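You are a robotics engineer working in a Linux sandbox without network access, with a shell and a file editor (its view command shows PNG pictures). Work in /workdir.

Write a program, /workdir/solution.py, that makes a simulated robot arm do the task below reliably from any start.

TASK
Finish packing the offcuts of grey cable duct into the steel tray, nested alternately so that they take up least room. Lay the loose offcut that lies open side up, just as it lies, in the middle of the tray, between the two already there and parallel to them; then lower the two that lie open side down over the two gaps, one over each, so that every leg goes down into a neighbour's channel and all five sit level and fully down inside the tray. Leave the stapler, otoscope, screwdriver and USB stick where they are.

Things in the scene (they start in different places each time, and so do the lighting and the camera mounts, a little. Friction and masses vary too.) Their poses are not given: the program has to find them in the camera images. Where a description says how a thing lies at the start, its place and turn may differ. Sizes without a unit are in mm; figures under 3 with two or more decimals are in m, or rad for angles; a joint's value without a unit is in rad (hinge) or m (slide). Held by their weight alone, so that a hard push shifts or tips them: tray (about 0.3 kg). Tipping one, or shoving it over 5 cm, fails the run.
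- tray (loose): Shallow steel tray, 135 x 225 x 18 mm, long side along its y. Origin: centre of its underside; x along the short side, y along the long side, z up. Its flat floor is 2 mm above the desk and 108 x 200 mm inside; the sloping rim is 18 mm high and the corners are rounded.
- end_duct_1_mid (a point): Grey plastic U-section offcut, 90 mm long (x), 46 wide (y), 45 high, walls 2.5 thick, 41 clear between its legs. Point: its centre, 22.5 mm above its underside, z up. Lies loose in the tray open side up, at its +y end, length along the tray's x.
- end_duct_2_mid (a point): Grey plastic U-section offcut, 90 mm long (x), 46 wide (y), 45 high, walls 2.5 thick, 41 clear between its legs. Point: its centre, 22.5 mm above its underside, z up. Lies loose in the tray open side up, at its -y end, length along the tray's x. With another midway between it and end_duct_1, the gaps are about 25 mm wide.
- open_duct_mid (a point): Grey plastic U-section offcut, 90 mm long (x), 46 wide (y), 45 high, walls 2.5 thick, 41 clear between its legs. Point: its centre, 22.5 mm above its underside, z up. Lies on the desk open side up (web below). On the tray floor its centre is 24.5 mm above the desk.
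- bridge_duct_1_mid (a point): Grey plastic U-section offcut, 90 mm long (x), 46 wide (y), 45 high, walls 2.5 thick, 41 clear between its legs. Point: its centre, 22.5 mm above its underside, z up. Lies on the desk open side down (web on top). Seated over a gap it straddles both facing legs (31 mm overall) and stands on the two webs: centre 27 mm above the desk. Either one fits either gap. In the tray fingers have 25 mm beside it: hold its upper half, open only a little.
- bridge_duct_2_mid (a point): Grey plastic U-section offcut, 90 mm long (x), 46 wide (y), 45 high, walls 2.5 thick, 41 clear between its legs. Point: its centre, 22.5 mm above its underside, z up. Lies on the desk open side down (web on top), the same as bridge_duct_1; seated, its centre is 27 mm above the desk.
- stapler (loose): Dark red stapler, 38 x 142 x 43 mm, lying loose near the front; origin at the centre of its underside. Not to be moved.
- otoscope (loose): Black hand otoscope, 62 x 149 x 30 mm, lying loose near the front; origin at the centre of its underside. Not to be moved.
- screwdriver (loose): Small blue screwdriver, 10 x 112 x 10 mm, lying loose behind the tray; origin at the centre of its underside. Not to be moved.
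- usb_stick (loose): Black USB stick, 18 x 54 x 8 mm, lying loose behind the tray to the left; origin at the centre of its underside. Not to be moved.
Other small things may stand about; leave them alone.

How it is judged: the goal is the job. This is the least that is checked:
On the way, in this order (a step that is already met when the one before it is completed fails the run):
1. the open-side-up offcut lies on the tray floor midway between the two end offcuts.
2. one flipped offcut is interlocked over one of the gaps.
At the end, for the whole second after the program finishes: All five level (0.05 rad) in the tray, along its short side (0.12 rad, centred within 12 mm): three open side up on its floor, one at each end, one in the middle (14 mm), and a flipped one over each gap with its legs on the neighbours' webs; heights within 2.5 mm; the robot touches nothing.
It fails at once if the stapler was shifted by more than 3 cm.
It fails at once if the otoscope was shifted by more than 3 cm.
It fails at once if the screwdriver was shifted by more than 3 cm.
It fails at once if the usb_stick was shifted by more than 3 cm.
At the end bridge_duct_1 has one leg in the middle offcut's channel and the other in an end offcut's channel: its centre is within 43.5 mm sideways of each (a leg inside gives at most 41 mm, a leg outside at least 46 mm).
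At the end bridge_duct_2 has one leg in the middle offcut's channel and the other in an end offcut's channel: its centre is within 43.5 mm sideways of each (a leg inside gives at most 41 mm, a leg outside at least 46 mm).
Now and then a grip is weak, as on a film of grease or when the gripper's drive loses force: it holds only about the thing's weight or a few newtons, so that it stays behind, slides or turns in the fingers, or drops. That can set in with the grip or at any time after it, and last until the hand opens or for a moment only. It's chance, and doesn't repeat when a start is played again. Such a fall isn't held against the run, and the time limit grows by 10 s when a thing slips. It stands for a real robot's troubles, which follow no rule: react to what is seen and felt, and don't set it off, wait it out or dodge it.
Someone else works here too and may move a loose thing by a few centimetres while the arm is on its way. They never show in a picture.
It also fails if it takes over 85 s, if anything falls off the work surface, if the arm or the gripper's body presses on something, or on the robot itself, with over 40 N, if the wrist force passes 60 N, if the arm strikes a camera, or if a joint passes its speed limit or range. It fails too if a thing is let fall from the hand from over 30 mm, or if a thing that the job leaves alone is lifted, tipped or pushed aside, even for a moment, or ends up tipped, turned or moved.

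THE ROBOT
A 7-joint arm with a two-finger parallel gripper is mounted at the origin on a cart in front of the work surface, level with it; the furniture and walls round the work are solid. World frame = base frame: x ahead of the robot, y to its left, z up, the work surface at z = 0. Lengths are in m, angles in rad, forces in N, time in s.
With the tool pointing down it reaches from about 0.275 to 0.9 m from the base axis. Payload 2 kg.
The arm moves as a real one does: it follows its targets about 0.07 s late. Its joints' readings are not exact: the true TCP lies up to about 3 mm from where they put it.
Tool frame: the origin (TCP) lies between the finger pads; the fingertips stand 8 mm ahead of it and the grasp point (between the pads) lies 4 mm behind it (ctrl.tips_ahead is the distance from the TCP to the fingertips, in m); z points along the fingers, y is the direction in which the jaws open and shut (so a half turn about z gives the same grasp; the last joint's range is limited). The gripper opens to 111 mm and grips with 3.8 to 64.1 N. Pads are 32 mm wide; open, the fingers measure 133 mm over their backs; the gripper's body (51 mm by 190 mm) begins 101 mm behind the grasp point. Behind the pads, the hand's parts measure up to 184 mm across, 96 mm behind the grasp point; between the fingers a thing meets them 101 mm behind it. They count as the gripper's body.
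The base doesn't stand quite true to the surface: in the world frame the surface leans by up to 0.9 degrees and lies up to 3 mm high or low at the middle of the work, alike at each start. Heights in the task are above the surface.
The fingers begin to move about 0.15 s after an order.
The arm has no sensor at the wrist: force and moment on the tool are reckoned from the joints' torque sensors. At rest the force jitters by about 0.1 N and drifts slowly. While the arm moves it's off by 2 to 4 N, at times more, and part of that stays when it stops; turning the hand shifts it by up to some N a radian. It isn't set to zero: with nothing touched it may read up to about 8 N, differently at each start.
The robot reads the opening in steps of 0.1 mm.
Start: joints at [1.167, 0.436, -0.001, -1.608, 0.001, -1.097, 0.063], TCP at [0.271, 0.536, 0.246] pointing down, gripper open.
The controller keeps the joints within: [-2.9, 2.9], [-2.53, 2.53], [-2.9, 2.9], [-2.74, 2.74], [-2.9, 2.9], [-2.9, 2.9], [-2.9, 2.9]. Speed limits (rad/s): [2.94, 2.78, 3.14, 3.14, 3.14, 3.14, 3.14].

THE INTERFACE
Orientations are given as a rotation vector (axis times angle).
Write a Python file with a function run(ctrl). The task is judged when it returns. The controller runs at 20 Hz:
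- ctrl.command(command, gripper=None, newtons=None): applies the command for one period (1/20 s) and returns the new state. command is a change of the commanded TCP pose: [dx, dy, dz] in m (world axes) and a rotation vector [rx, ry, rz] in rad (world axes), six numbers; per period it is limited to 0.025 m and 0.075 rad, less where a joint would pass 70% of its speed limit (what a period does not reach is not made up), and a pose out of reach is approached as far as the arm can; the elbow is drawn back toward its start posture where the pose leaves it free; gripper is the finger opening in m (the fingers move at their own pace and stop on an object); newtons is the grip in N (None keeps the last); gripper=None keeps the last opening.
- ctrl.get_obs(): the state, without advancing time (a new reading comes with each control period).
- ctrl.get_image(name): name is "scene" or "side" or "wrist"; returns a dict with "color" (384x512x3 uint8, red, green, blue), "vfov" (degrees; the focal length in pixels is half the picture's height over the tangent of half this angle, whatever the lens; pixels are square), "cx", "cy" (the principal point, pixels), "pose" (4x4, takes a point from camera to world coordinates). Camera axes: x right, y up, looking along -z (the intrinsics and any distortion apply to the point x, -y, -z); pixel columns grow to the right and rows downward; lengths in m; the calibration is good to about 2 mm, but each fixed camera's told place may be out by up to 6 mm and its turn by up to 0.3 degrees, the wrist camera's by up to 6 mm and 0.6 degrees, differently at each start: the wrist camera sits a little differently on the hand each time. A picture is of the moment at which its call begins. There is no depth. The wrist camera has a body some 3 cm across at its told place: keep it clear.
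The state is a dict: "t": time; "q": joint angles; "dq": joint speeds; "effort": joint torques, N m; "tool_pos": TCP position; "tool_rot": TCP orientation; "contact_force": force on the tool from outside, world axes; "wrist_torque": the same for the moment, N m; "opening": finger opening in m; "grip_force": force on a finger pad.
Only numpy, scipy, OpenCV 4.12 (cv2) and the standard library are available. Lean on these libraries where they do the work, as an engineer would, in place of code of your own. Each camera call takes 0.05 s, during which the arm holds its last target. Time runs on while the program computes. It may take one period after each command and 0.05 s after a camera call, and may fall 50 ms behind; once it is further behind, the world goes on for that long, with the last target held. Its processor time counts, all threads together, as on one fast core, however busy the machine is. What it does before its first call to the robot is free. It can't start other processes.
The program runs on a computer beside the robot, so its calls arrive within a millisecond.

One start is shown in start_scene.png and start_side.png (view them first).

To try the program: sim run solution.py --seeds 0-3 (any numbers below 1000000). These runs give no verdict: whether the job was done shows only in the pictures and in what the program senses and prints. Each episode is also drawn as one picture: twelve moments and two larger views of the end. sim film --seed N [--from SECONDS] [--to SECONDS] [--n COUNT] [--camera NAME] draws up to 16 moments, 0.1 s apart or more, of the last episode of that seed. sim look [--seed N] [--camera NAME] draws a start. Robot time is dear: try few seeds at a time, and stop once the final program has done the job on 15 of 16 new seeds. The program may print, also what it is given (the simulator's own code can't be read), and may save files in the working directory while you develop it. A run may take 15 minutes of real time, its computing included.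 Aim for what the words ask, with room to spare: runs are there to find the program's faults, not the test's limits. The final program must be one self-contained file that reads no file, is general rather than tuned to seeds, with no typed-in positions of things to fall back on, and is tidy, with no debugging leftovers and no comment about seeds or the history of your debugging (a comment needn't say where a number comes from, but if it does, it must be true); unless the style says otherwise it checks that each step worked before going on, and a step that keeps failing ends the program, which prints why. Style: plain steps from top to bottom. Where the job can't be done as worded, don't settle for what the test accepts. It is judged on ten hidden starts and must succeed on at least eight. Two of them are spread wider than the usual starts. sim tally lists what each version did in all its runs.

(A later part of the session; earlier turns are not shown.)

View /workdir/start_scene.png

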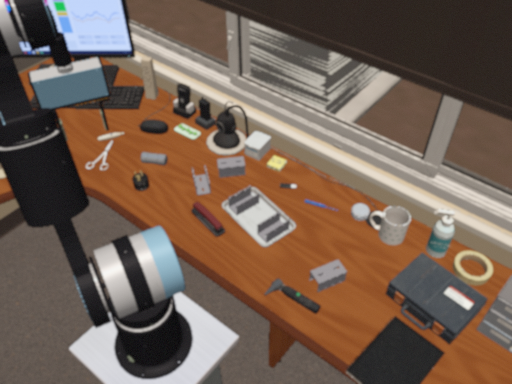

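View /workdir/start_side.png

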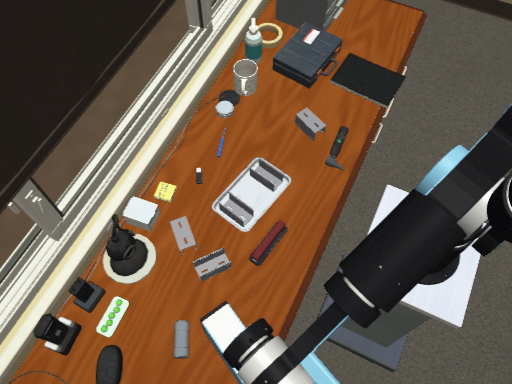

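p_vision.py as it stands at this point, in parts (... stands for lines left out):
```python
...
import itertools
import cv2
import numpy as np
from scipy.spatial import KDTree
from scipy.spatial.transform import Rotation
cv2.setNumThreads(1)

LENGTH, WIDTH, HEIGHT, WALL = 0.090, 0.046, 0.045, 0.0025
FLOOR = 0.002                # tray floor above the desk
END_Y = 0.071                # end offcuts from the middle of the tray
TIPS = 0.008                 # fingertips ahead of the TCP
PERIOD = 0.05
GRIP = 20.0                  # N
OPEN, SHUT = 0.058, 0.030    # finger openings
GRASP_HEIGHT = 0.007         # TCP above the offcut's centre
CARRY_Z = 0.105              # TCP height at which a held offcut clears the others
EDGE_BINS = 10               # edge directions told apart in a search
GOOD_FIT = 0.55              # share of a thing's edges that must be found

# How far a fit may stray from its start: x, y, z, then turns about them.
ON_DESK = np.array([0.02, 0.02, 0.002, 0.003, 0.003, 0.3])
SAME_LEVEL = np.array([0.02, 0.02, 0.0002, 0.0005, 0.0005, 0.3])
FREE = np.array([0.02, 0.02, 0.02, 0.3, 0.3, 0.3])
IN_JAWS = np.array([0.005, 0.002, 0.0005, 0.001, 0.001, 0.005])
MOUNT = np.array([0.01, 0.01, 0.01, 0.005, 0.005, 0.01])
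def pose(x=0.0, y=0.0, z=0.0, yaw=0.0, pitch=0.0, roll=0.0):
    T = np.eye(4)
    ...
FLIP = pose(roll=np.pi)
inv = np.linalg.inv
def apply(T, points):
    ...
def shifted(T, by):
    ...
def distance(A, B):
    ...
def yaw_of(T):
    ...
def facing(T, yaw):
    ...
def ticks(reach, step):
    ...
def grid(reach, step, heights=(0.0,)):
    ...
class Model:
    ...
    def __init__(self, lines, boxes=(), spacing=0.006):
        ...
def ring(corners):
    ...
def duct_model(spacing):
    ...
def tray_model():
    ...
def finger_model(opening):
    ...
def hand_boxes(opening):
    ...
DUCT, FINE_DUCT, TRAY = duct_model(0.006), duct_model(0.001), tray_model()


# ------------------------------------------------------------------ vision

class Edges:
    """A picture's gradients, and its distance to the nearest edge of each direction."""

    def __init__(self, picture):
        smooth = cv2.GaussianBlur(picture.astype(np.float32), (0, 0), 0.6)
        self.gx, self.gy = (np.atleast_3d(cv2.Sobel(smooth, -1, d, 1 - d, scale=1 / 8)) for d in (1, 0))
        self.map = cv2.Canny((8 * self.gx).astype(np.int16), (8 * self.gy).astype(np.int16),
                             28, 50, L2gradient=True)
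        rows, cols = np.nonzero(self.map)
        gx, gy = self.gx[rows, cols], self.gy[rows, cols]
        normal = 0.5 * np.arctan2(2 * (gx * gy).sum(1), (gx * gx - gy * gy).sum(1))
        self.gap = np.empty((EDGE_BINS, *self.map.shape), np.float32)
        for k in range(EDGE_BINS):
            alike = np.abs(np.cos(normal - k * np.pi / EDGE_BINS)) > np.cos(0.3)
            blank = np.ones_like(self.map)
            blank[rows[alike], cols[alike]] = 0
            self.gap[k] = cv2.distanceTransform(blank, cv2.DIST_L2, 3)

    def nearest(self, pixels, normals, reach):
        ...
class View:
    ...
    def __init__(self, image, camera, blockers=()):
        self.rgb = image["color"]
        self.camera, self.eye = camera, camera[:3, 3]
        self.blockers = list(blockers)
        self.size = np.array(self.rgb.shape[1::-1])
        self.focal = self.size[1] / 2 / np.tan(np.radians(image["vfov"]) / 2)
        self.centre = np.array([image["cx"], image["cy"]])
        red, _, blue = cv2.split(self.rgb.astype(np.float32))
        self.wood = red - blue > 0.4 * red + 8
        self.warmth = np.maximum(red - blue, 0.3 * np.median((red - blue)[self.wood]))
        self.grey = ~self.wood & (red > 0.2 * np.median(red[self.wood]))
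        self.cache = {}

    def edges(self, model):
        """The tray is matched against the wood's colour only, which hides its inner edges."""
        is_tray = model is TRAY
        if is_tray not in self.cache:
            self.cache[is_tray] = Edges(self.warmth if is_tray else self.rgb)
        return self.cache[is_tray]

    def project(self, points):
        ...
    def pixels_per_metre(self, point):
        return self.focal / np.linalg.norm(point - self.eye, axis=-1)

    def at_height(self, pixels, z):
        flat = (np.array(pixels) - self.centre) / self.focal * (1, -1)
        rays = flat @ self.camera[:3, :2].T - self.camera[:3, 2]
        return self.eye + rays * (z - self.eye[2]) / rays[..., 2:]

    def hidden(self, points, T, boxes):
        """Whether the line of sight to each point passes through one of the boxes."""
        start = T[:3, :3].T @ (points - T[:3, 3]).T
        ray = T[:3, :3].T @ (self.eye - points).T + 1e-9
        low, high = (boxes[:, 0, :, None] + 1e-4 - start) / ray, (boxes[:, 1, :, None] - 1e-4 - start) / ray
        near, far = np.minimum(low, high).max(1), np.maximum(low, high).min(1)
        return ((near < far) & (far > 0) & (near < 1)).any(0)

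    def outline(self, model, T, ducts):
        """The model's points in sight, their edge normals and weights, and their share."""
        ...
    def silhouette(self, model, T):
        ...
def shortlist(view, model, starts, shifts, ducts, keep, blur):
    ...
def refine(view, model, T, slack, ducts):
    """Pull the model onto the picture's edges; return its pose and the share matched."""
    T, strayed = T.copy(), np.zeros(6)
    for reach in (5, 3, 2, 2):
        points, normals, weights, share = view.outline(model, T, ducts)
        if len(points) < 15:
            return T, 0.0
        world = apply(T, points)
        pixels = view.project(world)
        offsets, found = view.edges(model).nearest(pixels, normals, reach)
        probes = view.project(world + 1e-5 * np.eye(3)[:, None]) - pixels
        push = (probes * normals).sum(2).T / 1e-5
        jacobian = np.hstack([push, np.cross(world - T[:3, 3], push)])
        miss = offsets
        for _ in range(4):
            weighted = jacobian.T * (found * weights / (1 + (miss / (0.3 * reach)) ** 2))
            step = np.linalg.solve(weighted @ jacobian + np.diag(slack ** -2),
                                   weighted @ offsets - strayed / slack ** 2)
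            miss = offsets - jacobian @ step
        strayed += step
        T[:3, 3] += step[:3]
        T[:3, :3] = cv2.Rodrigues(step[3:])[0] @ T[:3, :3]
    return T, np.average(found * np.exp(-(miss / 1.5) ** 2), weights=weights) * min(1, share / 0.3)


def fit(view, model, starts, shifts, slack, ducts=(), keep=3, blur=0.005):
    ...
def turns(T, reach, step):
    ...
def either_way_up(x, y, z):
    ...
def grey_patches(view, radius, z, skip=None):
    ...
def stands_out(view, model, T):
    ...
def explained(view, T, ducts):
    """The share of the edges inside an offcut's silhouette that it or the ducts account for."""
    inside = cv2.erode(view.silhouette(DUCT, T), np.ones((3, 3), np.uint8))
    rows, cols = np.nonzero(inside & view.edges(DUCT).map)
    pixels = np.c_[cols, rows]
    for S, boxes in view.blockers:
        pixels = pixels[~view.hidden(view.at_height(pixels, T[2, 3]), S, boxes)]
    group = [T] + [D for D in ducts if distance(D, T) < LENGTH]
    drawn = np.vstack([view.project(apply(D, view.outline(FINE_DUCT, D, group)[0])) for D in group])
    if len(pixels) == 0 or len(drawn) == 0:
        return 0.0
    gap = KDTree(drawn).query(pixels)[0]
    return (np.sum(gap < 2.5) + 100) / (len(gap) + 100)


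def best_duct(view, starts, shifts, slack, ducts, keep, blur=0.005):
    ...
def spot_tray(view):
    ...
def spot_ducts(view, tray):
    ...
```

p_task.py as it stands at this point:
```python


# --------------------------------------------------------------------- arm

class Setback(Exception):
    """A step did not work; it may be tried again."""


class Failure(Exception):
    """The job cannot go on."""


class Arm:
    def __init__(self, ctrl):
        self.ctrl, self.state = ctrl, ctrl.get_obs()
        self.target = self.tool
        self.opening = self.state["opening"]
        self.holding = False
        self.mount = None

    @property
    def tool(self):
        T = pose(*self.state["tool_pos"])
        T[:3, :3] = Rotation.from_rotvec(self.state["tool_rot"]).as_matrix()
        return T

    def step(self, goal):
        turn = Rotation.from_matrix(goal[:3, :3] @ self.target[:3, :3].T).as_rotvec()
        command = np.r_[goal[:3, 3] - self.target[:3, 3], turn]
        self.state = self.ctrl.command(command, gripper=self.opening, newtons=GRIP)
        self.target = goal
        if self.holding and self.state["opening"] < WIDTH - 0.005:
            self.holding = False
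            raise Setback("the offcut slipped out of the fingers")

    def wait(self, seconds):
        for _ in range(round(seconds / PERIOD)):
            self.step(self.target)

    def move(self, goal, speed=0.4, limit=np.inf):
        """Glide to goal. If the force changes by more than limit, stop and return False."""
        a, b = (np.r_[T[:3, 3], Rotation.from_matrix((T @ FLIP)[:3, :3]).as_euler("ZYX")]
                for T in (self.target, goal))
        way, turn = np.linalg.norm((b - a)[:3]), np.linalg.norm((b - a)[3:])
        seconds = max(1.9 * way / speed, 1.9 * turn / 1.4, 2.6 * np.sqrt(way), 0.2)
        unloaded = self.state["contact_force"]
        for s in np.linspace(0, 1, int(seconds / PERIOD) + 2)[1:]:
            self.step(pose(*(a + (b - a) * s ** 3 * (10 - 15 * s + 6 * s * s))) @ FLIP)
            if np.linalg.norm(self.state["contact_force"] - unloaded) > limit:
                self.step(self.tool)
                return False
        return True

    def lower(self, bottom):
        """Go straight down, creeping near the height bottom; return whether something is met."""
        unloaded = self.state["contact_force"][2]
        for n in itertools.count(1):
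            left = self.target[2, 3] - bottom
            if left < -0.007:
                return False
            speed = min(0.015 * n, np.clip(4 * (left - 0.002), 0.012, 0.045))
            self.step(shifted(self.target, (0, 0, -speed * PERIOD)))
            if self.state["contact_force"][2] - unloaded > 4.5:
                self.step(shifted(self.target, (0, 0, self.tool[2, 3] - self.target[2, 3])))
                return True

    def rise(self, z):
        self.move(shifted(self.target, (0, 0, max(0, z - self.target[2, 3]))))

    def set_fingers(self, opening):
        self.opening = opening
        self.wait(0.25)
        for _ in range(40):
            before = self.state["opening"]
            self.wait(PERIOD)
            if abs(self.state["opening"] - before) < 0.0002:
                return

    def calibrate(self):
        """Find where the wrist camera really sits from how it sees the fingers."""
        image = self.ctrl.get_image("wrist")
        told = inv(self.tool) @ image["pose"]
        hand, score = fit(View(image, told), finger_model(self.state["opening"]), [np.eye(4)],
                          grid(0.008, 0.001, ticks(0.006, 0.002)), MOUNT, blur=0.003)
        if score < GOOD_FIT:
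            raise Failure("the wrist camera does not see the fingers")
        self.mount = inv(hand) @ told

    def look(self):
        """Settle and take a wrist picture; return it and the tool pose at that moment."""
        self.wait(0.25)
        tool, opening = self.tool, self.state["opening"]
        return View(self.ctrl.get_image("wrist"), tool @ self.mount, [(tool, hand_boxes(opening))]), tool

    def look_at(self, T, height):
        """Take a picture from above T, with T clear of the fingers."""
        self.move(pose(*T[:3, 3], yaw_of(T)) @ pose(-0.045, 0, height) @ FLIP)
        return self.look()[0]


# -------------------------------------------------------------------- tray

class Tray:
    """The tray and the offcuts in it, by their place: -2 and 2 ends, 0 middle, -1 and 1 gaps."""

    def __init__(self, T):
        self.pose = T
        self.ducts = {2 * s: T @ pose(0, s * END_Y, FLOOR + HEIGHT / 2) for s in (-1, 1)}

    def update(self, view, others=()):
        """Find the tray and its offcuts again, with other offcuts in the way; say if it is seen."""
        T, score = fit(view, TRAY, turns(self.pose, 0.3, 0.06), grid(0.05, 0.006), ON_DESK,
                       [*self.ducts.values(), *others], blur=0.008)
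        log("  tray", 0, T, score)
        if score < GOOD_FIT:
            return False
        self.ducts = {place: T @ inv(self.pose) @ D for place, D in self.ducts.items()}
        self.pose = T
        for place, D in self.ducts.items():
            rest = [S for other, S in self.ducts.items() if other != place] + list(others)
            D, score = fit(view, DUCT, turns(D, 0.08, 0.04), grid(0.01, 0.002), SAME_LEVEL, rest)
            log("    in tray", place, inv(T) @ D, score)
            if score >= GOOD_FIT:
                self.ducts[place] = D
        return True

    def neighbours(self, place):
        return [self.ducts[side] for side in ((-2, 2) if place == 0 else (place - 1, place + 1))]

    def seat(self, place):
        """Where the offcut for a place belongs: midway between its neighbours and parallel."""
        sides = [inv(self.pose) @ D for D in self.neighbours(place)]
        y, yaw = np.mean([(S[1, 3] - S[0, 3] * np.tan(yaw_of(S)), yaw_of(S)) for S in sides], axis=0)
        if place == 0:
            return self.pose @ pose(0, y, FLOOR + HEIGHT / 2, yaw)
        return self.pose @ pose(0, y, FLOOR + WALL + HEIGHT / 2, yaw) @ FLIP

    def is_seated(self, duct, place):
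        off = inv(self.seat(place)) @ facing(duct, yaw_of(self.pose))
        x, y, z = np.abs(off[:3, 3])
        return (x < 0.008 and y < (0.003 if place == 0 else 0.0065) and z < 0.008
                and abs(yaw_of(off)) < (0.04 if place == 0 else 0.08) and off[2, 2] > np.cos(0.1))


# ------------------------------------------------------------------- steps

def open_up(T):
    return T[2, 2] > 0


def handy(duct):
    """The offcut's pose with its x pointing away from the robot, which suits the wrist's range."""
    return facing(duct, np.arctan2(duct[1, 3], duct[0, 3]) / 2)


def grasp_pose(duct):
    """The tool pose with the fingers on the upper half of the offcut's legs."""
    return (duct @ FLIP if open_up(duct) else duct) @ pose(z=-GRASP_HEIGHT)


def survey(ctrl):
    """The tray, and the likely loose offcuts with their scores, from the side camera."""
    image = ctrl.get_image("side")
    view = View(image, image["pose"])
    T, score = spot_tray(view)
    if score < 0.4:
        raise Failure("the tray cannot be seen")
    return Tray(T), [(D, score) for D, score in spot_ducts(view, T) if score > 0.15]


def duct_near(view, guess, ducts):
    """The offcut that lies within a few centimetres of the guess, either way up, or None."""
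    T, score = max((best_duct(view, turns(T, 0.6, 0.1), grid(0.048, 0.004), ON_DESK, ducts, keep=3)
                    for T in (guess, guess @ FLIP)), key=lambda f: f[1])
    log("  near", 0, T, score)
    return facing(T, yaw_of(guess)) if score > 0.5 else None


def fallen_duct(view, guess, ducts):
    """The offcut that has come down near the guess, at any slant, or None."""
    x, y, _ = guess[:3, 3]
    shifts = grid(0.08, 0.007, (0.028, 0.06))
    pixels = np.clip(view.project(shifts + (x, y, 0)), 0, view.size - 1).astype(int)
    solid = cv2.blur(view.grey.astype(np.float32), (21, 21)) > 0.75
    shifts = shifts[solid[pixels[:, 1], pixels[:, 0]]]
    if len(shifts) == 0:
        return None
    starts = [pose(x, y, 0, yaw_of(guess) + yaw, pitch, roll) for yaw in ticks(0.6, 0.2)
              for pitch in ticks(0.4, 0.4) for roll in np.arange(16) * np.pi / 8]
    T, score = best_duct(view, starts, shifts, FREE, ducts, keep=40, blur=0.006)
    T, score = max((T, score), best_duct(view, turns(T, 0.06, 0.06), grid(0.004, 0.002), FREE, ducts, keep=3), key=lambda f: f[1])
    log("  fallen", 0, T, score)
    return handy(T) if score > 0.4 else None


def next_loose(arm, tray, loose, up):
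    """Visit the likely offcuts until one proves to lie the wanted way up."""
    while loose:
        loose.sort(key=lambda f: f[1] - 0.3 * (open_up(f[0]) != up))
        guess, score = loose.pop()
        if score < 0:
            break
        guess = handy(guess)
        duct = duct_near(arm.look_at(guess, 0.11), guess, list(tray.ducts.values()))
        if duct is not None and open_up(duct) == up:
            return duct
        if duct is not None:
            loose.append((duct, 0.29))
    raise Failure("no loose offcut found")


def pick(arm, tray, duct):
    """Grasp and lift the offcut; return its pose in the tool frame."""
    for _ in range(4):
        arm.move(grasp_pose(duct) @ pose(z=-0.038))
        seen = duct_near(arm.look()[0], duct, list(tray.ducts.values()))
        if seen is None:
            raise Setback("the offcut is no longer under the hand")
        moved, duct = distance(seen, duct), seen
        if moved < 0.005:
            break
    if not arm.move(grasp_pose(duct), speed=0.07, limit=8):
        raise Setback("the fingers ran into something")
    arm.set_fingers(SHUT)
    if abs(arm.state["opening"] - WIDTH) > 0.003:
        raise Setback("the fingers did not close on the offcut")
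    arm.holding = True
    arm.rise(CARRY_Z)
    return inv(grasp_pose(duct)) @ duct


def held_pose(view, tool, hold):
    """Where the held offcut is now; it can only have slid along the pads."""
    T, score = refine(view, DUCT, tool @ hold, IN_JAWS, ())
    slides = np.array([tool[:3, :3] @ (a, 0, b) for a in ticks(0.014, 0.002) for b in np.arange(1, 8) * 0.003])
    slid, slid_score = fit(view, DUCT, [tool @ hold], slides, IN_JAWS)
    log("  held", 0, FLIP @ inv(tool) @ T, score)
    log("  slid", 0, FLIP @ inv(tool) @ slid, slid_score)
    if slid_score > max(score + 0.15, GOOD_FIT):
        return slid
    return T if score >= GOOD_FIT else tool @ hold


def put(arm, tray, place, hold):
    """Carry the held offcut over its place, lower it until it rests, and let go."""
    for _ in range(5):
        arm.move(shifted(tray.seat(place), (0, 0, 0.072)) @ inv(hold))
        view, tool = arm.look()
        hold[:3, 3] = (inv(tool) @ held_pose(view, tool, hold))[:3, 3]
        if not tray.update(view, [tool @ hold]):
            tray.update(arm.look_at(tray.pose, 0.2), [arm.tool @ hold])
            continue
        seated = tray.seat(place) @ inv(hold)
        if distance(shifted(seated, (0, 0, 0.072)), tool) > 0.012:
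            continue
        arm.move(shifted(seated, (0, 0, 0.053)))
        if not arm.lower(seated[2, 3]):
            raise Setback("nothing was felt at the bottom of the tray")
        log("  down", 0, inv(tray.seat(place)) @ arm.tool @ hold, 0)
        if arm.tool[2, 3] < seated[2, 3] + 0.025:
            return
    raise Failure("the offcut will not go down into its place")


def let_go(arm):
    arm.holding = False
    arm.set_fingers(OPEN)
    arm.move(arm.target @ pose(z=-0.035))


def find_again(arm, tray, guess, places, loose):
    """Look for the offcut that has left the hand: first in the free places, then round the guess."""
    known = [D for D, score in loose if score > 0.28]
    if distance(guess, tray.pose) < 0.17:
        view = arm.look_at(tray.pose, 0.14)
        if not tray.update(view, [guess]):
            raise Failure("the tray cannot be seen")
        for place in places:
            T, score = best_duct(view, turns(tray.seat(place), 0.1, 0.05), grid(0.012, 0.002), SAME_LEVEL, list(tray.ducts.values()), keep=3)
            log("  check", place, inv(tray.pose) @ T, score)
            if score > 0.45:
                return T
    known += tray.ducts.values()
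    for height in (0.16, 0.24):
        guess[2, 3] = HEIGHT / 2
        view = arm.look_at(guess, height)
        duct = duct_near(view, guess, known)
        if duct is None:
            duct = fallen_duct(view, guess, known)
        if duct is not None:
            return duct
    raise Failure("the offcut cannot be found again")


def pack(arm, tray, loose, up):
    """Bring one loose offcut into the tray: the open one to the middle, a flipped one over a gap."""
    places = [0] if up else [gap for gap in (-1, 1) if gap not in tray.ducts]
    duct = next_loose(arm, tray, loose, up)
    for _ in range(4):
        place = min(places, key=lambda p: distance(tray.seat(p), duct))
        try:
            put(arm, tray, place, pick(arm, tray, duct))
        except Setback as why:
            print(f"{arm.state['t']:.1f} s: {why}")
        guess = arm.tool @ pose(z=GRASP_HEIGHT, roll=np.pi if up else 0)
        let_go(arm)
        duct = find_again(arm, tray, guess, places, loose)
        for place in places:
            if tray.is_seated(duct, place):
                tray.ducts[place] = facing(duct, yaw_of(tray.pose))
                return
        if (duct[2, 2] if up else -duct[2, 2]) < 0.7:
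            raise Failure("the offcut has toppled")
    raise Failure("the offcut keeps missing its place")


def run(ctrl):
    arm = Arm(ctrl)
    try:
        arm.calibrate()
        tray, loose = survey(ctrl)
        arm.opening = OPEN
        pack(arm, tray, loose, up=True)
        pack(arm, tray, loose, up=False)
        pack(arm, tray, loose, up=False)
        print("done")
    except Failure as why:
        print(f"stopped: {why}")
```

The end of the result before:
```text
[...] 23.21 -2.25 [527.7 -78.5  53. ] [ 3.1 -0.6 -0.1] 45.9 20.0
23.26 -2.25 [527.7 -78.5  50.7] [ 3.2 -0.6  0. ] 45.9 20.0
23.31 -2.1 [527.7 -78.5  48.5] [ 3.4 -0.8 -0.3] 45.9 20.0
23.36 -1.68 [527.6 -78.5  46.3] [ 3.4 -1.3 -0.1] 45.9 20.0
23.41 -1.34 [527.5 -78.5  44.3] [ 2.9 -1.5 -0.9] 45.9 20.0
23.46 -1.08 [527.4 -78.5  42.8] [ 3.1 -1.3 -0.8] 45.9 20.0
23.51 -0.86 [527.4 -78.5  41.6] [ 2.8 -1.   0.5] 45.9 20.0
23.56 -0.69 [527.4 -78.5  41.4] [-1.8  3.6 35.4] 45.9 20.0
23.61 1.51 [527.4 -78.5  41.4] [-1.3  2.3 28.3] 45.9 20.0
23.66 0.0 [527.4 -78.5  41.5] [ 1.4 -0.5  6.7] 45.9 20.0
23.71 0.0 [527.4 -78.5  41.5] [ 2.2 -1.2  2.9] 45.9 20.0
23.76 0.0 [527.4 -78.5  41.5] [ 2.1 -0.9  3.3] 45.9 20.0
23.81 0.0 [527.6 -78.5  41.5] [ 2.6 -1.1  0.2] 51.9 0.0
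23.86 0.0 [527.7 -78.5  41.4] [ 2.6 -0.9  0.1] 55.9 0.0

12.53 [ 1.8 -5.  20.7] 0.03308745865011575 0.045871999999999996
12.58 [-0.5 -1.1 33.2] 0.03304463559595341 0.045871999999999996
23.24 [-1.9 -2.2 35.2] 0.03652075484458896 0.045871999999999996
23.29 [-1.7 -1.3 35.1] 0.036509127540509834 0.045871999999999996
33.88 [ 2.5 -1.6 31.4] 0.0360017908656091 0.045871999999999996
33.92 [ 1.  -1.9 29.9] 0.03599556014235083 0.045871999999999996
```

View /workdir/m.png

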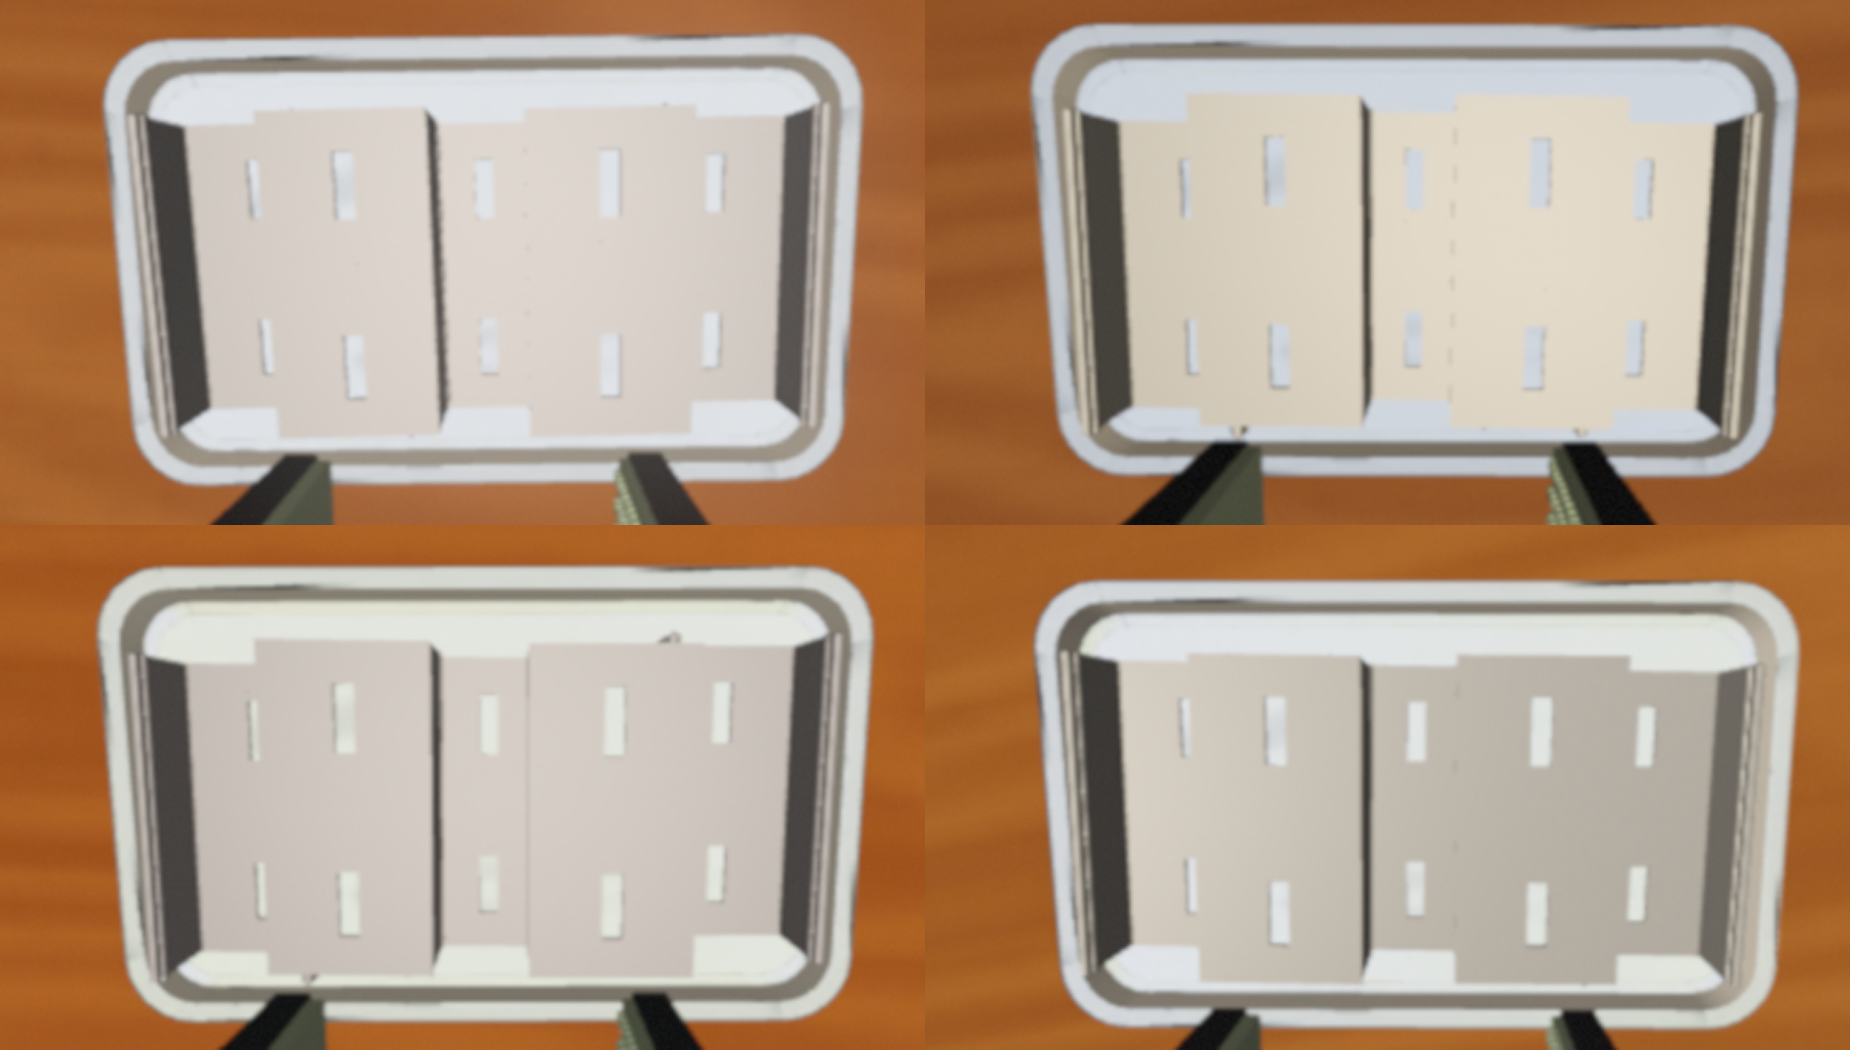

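```bash
cd /workdir; python3 - <<'E'
s=open('/workdir/p_vision.py').read()
def rep(a,b):
    global s
    assert a in s, a
    s=s.replace(a,b)
rep('''    def __init__(self, picture):
        smooth = cv2.GaussianBlur(picture.astype(np.float32), (0, 0), 0.6)
        self.gx, self.gy = (np.atleast_3d(cv2.Sobel(smooth, -1, d, 1 - d, scale=1 / 8)) for d in (1, 0))
''','''    def __init__(self, picture, ignored):
        smooth = cv2.GaussianBlur(picture.astype(np.float32), (0, 0), 0.6)
        self.gx, self.gy = (np.atleast_3d(cv2.Sobel(smooth, -1, d, 1 - d, scale=1 / 8)) for d in (1, 0))
        self.gx[ignored] = self.gy[ignored] = 0
''')
rep('''        self.cache = {}

''','''        self.ignored = np.zeros_like(self.wood)
        self.cache = {}

''')
rep('''Edges(self.warmth if is_tray else self.rgb)
        return self.cache[is_tray]
''','''Edges(self.warmth if is_tray else self.rgb, self.ignored)
        return self.cache[is_tray]

    def drawn(self, ducts):
        """Pixels along the edges of the ducts that are in sight."""
        return np.vstack([self.project(apply(D, self.outline(FINE_DUCT, D, ducts)[0])) for D in ducts])

    def ignore(self, ducts):
        """Blank out the edges of offcuts that are already known."""
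        u, v = np.round(self.drawn(ducts)).astype(int).T
        mask = np.zeros(self.wood.shape, np.uint8)
        mask[v, u] = 1
        self.ignored = cv2.dilate(mask, np.ones((5, 5), np.uint8)) > 0
        self.cache = {}
''')
rep('''    def hidden(self, points, T, boxes):
        """Whether the line of sight to each point passes through one of the boxes."""
        start = T[:3, :3].T @ (points - T[:3, 3]).T
        ray = T[:3, :3].T @ (self.eye - points).T + 1e-9
''','''    def hidden(self, points, T, boxes, side=1):
        """Whether one of the boxes is in line with each point: before it, or behind for side -1."""
        start = T[:3, :3].T @ (points - T[:3, 3]).T
        ray = T[:3, :3].T @ (self.eye - points).T * side + 1e-9
''')
rep('''    return T, np.average(found * np.exp''','''    for D in ducts:     # against another offcut an edge often does not show
        weights[~found & view.hidden(world, D, DUCT.boxes, side=-1)] *= 0.3
    return T, np.average(found * np.exp''')
rep('''    group = [T] + [D for D in ducts if distance(D, T) < LENGTH]
    drawn = np.vstack([view.project(apply(D, view.outline(FINE_DUCT, D, group)[0])) for D in group])
''','''    drawn = view.drawn([T] + [D for D in ducts if distance(D, T) < LENGTH])
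''')
rep("GRIP = 20.0 ","GRIP = 15.0 ")
open('/workdir/p_vision.py','w').write(s)

s=open('/workdir/p_task.py').read()
a=s.index('class Arm:'); b=s.index('    def calibrate')
s=s[:a]+'''class Arm:
    def __init__(self, ctrl):
        self.ctrl, self.state = ctrl, ctrl.get_obs()
        self.target = self.tool
        self.opening = self.state["opening"]
        self.held_width = 0.0
        self.mount = None

    @property
    def tool(self):
        T = pose(*self.state["tool_pos"])
        T[:3, :3] = Rotation.from_rotvec(self.state["tool_rot"]).as_matrix()
        return T

    def step(self, goal):
        turn = Rotation.from_matrix(goal[:3, :3] @ self.target[:3, :3].T).as_rotvec()
        command = np.r_[goal[:3, 3] - self.target[:3, 3], turn]
        self.state = self.ctrl.command(command, gripper=self.opening, newtons=GRIP)
        self.target = goal
        if self.state["opening"] < self.held_width - 0.005:
            self.held_width = 0.0
            raise Setback("the offcut slipped out of the fingers")

    def wait(self, seconds):
        for _ in range(round(seconds / PERIOD)):
            self.step(self.target)

    def settle(self):
        """Come to rest; if a speed limit has kept the arm short of its target, make that up."""
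        for _ in range(3):
            self.wait(0.25)
            off = inv(self.target) @ self.tool
            if np.linalg.norm(off[:3, 3]) < 0.008 and Rotation.from_matrix(off[:3, :3]).magnitude() < 0.02:
                return
            self.wait(0.4)
            goal, self.target = self.target, self.tool
            self.move(goal, speed=0.1)
        raise Failure("the arm cannot reach its target")

    def move(self, goal, speed=0.4, limit=np.inf):
        """Glide to goal; back off if the force changes by more than limit."""
        start = self.target
        a, b = (np.r_[T[:3, 3], Rotation.from_matrix((T @ FLIP)[:3, :3]).as_euler("ZYX")]
                for T in (start, goal))
        way, turn = np.linalg.norm((b - a)[:3]), np.linalg.norm((b - a)[3:])
        seconds = max(1.9 * way / speed, 1.9 * turn / 1.4, 2.6 * np.sqrt(way), 0.2)
        unloaded = self.state["contact_force"]
        for s in np.linspace(0, 1, int(seconds / PERIOD) + 2)[1:]:
            self.step(pose(*(a + (b - a) * s ** 3 * (10 - 15 * s + 6 * s * s))) @ FLIP)
            if np.linalg.norm(self.state["contact_force"] - unloaded) > limit:
                self.step(self.tool @ pose(z=-0.002))
                raise Setback("the fingers ran into something")

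    def lower(self, bottom):
        """Go straight down, creeping near the height bottom; return whether something is met."""
        forces = [self.state["contact_force"][2]]
        while self.target[2, 3] > bottom - 0.006:
            left = self.target[2, 3] - bottom
            speed = min(0.015 * len(forces), np.clip(4 * (left - 0.005), 0.010, 0.045))
            self.step(shifted(self.target, (0, 0, -speed * PERIOD)))
            forces.append(self.state["contact_force"][2])
            if forces[-1] - np.median(forces[-12:]) > 3:
                self.step(shifted(self.target, (0, 0, self.tool[2, 3] - self.target[2, 3])))
                return True
        return False

    def rise(self, z):
        self.move(shifted(self.target, (0, 0, max(0, z - self.target[2, 3]))))

    def set_fingers(self, opening):
        self.opening = opening
        self.wait(0.25)
        for _ in range(40):
            before = self.state["opening"]
            self.wait(PERIOD)
            if abs(self.state["opening"] - before) < 0.0002:
                return

    def grip(self, width):
        self.set_fingers(width - 0.016)
        if abs(self.state["opening"] - width) > 0.003:
            raise Setback("the fingers did not close on the offcut")
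        self.held_width = width

    def let_go(self):
        """Open only a little and draw the fingers back."""
        opening = max(self.opening, self.held_width + CLEARANCE, WIDTH + CLEARANCE)
        self.held_width = 0.0
        self.set_fingers(opening)
        self.move(self.target @ pose(z=-0.035))
        self.opening = WIDTH + CLEARANCE

'''+s[b:]
rep('''        self.wait(0.25)
        tool, opening''','''        self.settle()
        tool, opening''')
a=s.index('def duct_near')
s=s[:a]+'''def duct_near(view, guess, ducts):
    """The offcut that lies within a few centimetres of the guess, either way up, or None."""
    T, score = max((best_duct(view, turns(T, 0.6, 0.1), grid(0.048, 0.004), ON_DESK, ducts, keep=3)
                    for T in (guess, guess @ FLIP)), key=lambda f: f[1])
    log("  near", 0, T, score)
    return facing(T, yaw_of(guess)) if score > 0.5 else None


def fallen_duct(view, guess, ducts):
    """The offcut, other than the ducts, that has come down near the guess at any slant, or None."""
    x, y, _ = guess[:3, 3]
    view.ignore(ducts)
    shifts = grid(0.08, 0.007, (0.028, 0.06))
    u, v = np.clip(view.project(shifts + (x, y, 0)), 0, view.size - 1).astype(int).T
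    shifts = shifts[cv2.blur(view.grey.astype(np.float32), (21, 21))[v, u] > 0.75]
    if len(shifts) == 0:
        return None
    starts = [pose(x, y, 0, yaw_of(guess) + yaw, pitch, roll) for yaw in ticks(0.8, 0.2)
              for pitch in (-0.4, 0, 0.4, np.pi / 2) for roll in np.arange(16) * np.pi / 8]
    T, _ = best_duct(view, starts, shifts, FREE, ducts, keep=60, blur=0.006)
    starts = [T @ pose(pitch=pitch, roll=roll) for pitch in ticks(0.2, 0.2) for roll in ticks(0.2, 0.2)]
    T, score = best_duct(view, starts, grid(0.006, 0.002, ticks(0.01, 0.01)), FREE, ducts, keep=9)
    log("  fallen", 0, T, score)
    return handy(T) if score > 0.35 else None


def next_loose(arm, tray, loose, up):
    """Visit the likely offcuts until one proves to lie the wanted way up."""
    for _ in range(6):
        if not loose:
            break
        loose.sort(key=lambda f: f[1] - 0.3 * (open_up(f[0]) != up))
        guess = handy(loose.pop()[0])
        duct = duct_near(arm.look_at(guess, 0.11), guess, list(tray.ducts.values()))
        if duct is not None and open_up(duct) == up:
            return duct
        if duct is not None:
            loose.append((duct, 0.3))
    raise Failure(f"no loose offcut lies open side {'up' if up else 'down'}")


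def easy_to_pick(tray, duct, up):
    """Whether the offcut lies the right way up, nearly level, with room for a finger each side."""
    if open_up(duct) != up or abs(duct[2, 1]) > 0.15 or abs(duct[2, 0]) > 0.4:
        return False
    fingers = np.vstack([list(itertools.product(*map(np.arange, low, high + 1e-6, (0.017, 0.002, 0.002))))
                         for low, high in hand_boxes(WIDTH + CLEARANCE)[:2]])
    for D in tray.ducts.values():
        points = apply(inv(D) @ grasp_pose(duct), fingers)[:, None]
        if ((points > DUCT.boxes[:, 0]) & (points < DUCT.boxes[:, 1])).all(2).any():
            return False
    return True


def pick(arm, tray, duct):
    """Grasp the offcut where it is now and lift it; return its pose in the tool frame."""
    for _ in range(4):
        arm.move(grasp_pose(duct) @ pose(z=-0.038))
        seen = duct_near(arm.look()[0], duct, list(tray.ducts.values()))
        if seen is None or open_up(seen) != open_up(duct):
            raise Setback("the offcut is no longer under the hand")
        moved, duct = distance(seen, duct), seen
        if moved < 0.005:
            break
    arm.move(grasp_pose(duct), speed=0.02 if tray.is_near(duct) else 0.07, limit=8)
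    arm.grip(WIDTH)
    arm.rise(max(CARRY_Z, arm.target[2, 3] + 0.05))
    return inv(grasp_pose(duct)) @ duct


def held_pose(view, tool, hold):
    """Where the held offcut is now; it can only have slid along the pads."""
    T, score = refine(view, DUCT, tool @ hold, IN_JAWS, ())
    slides = np.array([tool[:3, :3] @ (a, 0, b) for a in ticks(0.014, 0.002) for b in np.arange(1, 8) * 0.003])
    slid, slid_score = fit(view, DUCT, [tool @ hold], slides, IN_JAWS)
    log("    held", 0, FLIP @ inv(tool) @ T, score)
    log("    slid", 0, FLIP @ inv(tool) @ slid, slid_score)
    if slid_score > max(score + 0.15, GOOD_FIT):
        return slid
    return T if score >= GOOD_FIT else tool @ hold


def put(arm, tray, place, hold):
    """Carry the held offcut over its place and lower it until it rests."""
    for _ in range(5):
        arm.move(shifted(tray.seat(place), (0, 0, HOVER)) @ inv(hold))
        view, tool = arm.look()
        hold[:3, 3] = (inv(tool) @ held_pose(view, tool, hold))[:3, 3]
        if not tray.update(view, [tool @ hold]):
            tray.update(arm.look_at(tray.pose, 0.2), [arm.tool @ hold])
            continue
        seated = tray.seat(place) @ inv(hold)
        if distance(shifted(seated, (0, 0, HOVER)), tool) > 0.012:
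            continue
        arm.move(shifted(seated, (0, 0, HEIGHT + 0.009)))
        if not arm.lower(seated[2, 3]):
            raise Setback("nothing was felt at the bottom of the tray")
        log("  down", 0, inv(tray.seat(place)) @ arm.tool @ hold, 0)
        if arm.tool[2, 3] < seated[2, 3] + 0.025:
            return
        print(f"{arm.state['t']:.1f} s: the offcut caught on the way down")
    raise Failure("the offcut will not go down into its place")


def set_right(arm, duct, up, spot):
    """Lay an awkwardly fallen offcut on the free spot of desk, turned up to a quarter turn upright.

    The jaws take it along the axis it must turn about; the hand leans half the turn one way to
    take it and half the other way to lay it down.
    """
    lengthwise = abs(duct[2, 0]) < 0.75
    width, jaw = (LENGTH, duct[:3, 0]) if lengthwise else (WIDTH, duct[:3, 1])
    grasp = handy(pose(*duct[:3, 3], np.arctan2(jaw[1], jaw[0]) - np.pi / 2, roll=np.arcsin(jaw[2]))) @ FLIP
    top = grasp[:3, :3].T @ duct[:3, 2] * (1 if up else -1)
    turn = np.arctan2(top[0], -top[2])
    if abs(turn) > 1.9:
        turn -= np.sign(turn) * np.pi / 2
    grasp = grasp @ pose(pitch=-turn / 2)
    edge = apply(inv(grasp) @ duct, FINE_DUCT.points)
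    depth = edge[:, 2].min() + 0.010
    edge = edge[(np.abs(edge[:, 1]) > width / 2 - 0.001) & (edge[:, 2] < depth + TIPS)]
    across = max(sorted(ticks(0.03, 0.003), key=abs), key=lambda x: np.sum(np.abs(edge[:, 0] - x) < 0.012))
    grasp = grasp @ pose(across, 0, depth)
    hold = inv(grasp) @ duct

    arm.opening = width + CLEARANCE
    arm.move(grasp @ pose(z=-0.03))
    arm.settle()
    arm.move(grasp, speed=0.025, limit=8)
    arm.grip(width)
    arm.rise(CARRY_Z + 0.025)
    laid = handy(pose(*spot[:3, 3], yaw_of(spot) + lengthwise * np.pi / 2)) @ FLIP @ pose(pitch=turn / 2)
    laid = shifted(laid, spot[:3, 3] - (laid @ hold)[:3, 3])
    arm.move(shifted(laid, (0, 0, arm.target[2, 3] - laid[2, 3])))
    arm.settle()
    arm.move(shifted(laid, (0, 0, 0.025)))
    arm.lower(laid[2, 3])
    return laid @ hold


def find_again(arm, tray, guess, places, loose):
    """Look for the offcut that has left the hand: first in the free places, then round the guess."""
    if tray.is_near(guess):
        view = arm.look_at(tray.pose, 0.14)
        if not tray.update(view, [guess]):
            raise Failure("the tray cannot be seen")
        for place in places:
            T, score = best_duct(view, turns(tray.seat(place), 0.1, 0.05), grid(0.012, 0.002), SAME_LEVEL,
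                                 list(tray.ducts.values()), keep=3)
            log("  check", place, inv(tray.pose) @ T, score)
            if score > GOOD_FIT:
                return T
    known = [*tray.ducts.values(), *(D for D, score in loose if score >= 0.3)]
    level = pose(*guess[:2, 3], HEIGHT / 2, yaw_of(guess))
    for height, turn in ((0.15, 0.0), (0.22, 0.5)):
        view = arm.look_at(handy(level @ pose(yaw=turn)), height)
        duct = None if tray.is_near(guess) else duct_near(view, level, known)
        if duct is None:
            duct = fallen_duct(view, level, known)
        if duct is not None:
            return handy(duct)
    raise Failure("the offcut cannot be found again")


def pack(arm, tray, loose, up):
    """Bring one loose offcut into the tray: the open one to the middle, a flipped one over a gap."""
    places = [0] if up else [gap for gap in (-1, 1) if gap not in tray.ducts]
    spot = duct = next_loose(arm, tray, loose, up)
    for _ in range(6):
        places.sort(key=lambda place: distance(tray.seat(place), duct))
        try:
            if easy_to_pick(tray, duct, up):
                put(arm, tray, places[0], pick(arm, tray, duct))
            else:
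                set_right(arm, duct, up, spot)
        except Setback as why:
            print(f"{arm.state['t']:.1f} s: {why}")
        guess = arm.tool @ pose(z=GRASP_HEIGHT)
        arm.let_go()
        duct = find_again(arm, tray, guess, places, loose)
        for place in places:
            if tray.is_seated(duct, place):
                tray.ducts[place] = facing(duct, yaw_of(tray.pose))
                return
    raise Failure("the offcut keeps missing its place")


def run(ctrl):
    arm = Arm(ctrl)
    try:
        arm.calibrate()
        tray, loose = survey(ctrl)
        arm.opening = WIDTH + CLEARANCE
        pack(arm, tray, loose, up=True)
        pack(arm, tray, loose, up=False)
        pack(arm, tray, loose, up=False)
        print("done")
    except Failure as why:
        print(f"stopped: {why}")
'''
rep('''    def neighbours(self, place):
        return [self.ducts[side] for side in ((-2, 2) if place == 0 else (place - 1, place + 1))]
''','''    def is_near(self, T):
        x, y = np.abs((inv(self.pose) @ T)[:2, 3])
        return x < 0.11 and y < 0.15
''')
rep('''        sides = [inv(self.pose) @ D for D in self.neighbours(place)]
''','''        step = 2 if place == 0 else 1
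        sides = [inv(self.pose) @ self.ducts[side] for side in (place - step, place + step)]
''')
open('/workdir/p_task.py','w').write(s)
s=open('/workdir/p_vision.py').read()
rep("OPEN, SHUT = 0.058, 0.030    # finger openings","CLEARANCE = 0.012            # how much wider than the offcut the fingers open\nHOVER = 0.072                # height above its place from which an offcut is aimed")
open('/workdir/p_vision.py','w').write(s)
E
cat > p_sab.py <<'E'

_rng=np.random.default_rng(int(time.time()*1e6)%2**32)
_S=dict(n=0,was=False,left=0,done=set(),which=WHICH,where=None)
def sabotage(s,g):
    o=s.c.get_obs(); hold=o['grip_force']>5 and g<.04
    if _S['left']>0: _S['left']-=1; return .056
    if hold and not _S['was']:
        _S['n']+=1; _S['where']=_rng.uniform(*RANGE)
    _S['was']=hold
    T=_TR[0]
    if hold and len(T.ducts)-2 in _S['which'] and len(T.ducts) not in _S['done'] and o['tool_pos'][2]>.09 and np.linalg.norm(o['tool_pos'][:2]-T.pose[:2,3])<_S['where']:
        _S['done'].add(len(T.ducts)); _S['left']=5; print('DROP',round(o['t'],1),round(_S['where'],3)); return .056
    return g
_TR=[None]; _sv=survey
def survey(c):
    r=_sv(c); _TR[0]=r[0]; return r
E
(cat p_vision.py p_task.py p_dev.py; echo "WHICH=(0,1,2); RANGE=(.09,.26)"; cat p_sab.py) > devs.py; sim run devs.py --seeds 6-7 > out.txt; grep -v "^    [0-9.]*    " out.txt
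```

```text
seed 6: stopped at 47.92 s: the arm or the gripper's body pressed on something with over 40 N (arm wrist2 on window_c0) (47.92 s, 5.75 s of it while the program computed)
  peaks (forces smoothed over 0.04 s; joint_speed as a share of its limit): {'wrist_N': 7.89, 'joint_speed': 0.43}
  printed:
    4.2  near 0 (405.2,212.9,24.3) ypr 1.744 0.000 0.003 U s0.80
    5.2  near 0 (405.7,213.0,23.4) ypr 1.742 -0.000 0.005 U s0.80
    DROP 7.9 0.19
    8.4 s: the offcut slipped out of the fingers
    11.3  tray 0 (546.6,79.9,0.4) ypr -0.043 -0.000 0.000 U s0.99
    11.3  check 0 (-14.4,18.2,24.5) ypr -0.004 -0.000 -0.000 U s0.10
    13.8  fallen 0 (430.3,198.6,25.0) ypr 1.416 -0.008 0.015 U s0.72
    15.1  near 0 (431.2,198.6,23.9) ypr 1.415 -0.008 0.013 U s0.80
    19.6  tray 0 (546.4,79.1,0.1) ypr -0.044 -0.000 0.000 U s0.99
    21.9  down 0 (-0.1,-0.1,2.6) ypr 0.000 -0.000 -0.000 U s0.00
    23.9  tray 0 (546.4,79.6,0.5) ypr -0.044 -0.001 0.000 U s0.99
    24.0  check 0 (-0.2,0.4,24.5) ypr 0.001 -0.000 0.000 U s0.79
    25.5  near 0 (517.4,342.1,24.2) ypr 0.797 -0.000 0.000 D s0.94
    26.6  near 0 (518.0,341.6,23.8) ypr 0.797 -0.000 0.000 D s0.92
    DROP 29.2 0.205
    29.8 s: the offcut slipped out of the fingers
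    31.7  tray 0 (546.5,79.2,0.5) ypr -0.047 -0.001 0.000 U s0.99
    31.7  check 1 (-3.2,46.5,27.0) ypr 0.007 0.000 0.000 D s0.31
    31.8  check -1 (-3.0,-45.7,27.0) ypr 0.002 -0.000 -0.000 D s0.27
    34.9  fallen 0 (563.0,144.4,41.5) ypr -0.047 0.002 0.045 U s0.57
    39.2 s: the fingers ran into something
    42.7  tray 0 (546.5,79.4,0.6) ypr -0.047 -0.001 0.001 U s0.99
    42.8  check 1 (-3.2,45.6,27.0) ypr 0.036 0.000 0.000 D s0.30
    42.8  check -1 (12.6,-45.7,27.0) ypr 0.006 -0.000 -0.000 D s0.23
    46.1  fallen 0 (587.4,160.9,48.2) ypr -0.050 1.360 -0.008 D s0.47
    data/run_1799218905750.pk
seed 7: stopped at 85.00 s: out of time (85.0 s, 8.72 s of it while the program computed)
  peaks (forces smoothed over 0.04 s; joint_speed as a share of its limit): {'wrist_N': 21.22, 'joint_speed': 0.75}
  printed:
    3.6  near 0 (346.9,370.9,23.3) ypr -0.026 -0.000 0.003 U s0.80
    4.7  near 0 (347.6,370.2,22.6) ypr -0.029 -0.000 0.004 U s0.80
    DROP 8.2 0.118
    8.8 s: the offcut slipped out of the fingers
    10.6  tray 0 (527.0,-27.7,0.9) ypr -0.109 -0.000 -0.000 U s0.99
    10.7  check 0 (15.0,17.5,24.5) ypr 0.007 0.000 0.000 U s0.25
    12.6  fallen 0 (539.0,-54.4,5.2) ypr 0.172 1.511 0.242 D s0.68
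    24.5  near 0 (383.5,320.5,22.6) ypr -0.015 0.000 -0.001 D s0.19
    25.3  fallen 0 (357.3,325.3,42.4) ypr -3.061 1.375 0.103 D s0.67
    38.7  near 0 (349.8,376.8,24.4) ypr 0.022 -0.000 0.002 U s0.73
    39.9  near 0 (351.0,375.9,22.4) ypr 0.016 -0.000 0.002 U s0.81
    44.5  tray 0 (526.4,-28.2,0.6) ypr -0.112 -0.000 -0.000 U s0.99
    46.9  down 0 (-0.2,-0.0,1.6) ypr 0.000 0.000 0.000 U s0.00
    48.9  tray 0 (526.5,-27.6,0.9) ypr -0.111 -0.000 -0.000 U s0.99
    49.0  check 0 (-0.8,0.3,24.5) ypr 0.011 -0.000 0.000 U s0.72
    50.7  near 0 (516.6,-244.5,26.4) ypr 0.694 0.000 0.000 D s0.95
    51.8  near 0 (516.9,-245.0,26.6) ypr 0.694 0.000 0.000 D s0.91
    DROP 54.5 0.12
    55.1 s: the offcut slipped out of the fingers
    57.0  tray 0 (526.6,-27.9,0.9) ypr -0.112 0.000 -0.000 U s0.99
    57.1  check -1 (-3.4,-39.7,27.0) ypr 0.018 -0.000 -0.000 D s0.24
    57.2  check 1 (-4.2,50.6,27.0) ypr 0.018 -0.000 0.000 D s0.27
    60.4  fallen 0 (515.2,-84.4,29.5) ypr -0.404 0.376 -1.553 U s0.53
    64.3 s: the fingers ran into something
    68.0  tray 0 (525.7,-26.1,1.0) ypr -0.106 0.000 -0.000 U s0.99
    68.1  check -1 (-3.5,-37.7,27.0) ypr -0.040 0.000 0.000 D s0.17
    68.1  check 1 (-4.4,50.4,27.0) ypr 0.018 -0.000 0.000 D s0.24
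    70.8  fallen 0 (554.4,-93.6,26.0) ypr 1.430 0.285 1.385 U s0.45
    76.3 s: the fingers did not close on the offcut
    79.7  tray 0 (524.9,-17.2,1.0) ypr -0.121 0.000 -0.001 U s0.99
    79.8  check -1 (9.8,-18.9,27.0) ypr -0.014 0.000 0.000 D s0.22
    79.8  check 1 (-0.6,31.0,27.0) ypr -0.017 0.000 0.000 D s0.26
    81.9  fallen 0 (509.5,-97.1,40.7) ypr -0.164 0.419 1.405 U s0.45
    data/run_1799218976817.pk
seed 6 drawn, picture: /workdir/pics/film_13_6.png
seed 7 drawn, picture: /workdir/pics/film_13_7.png
2 run
```

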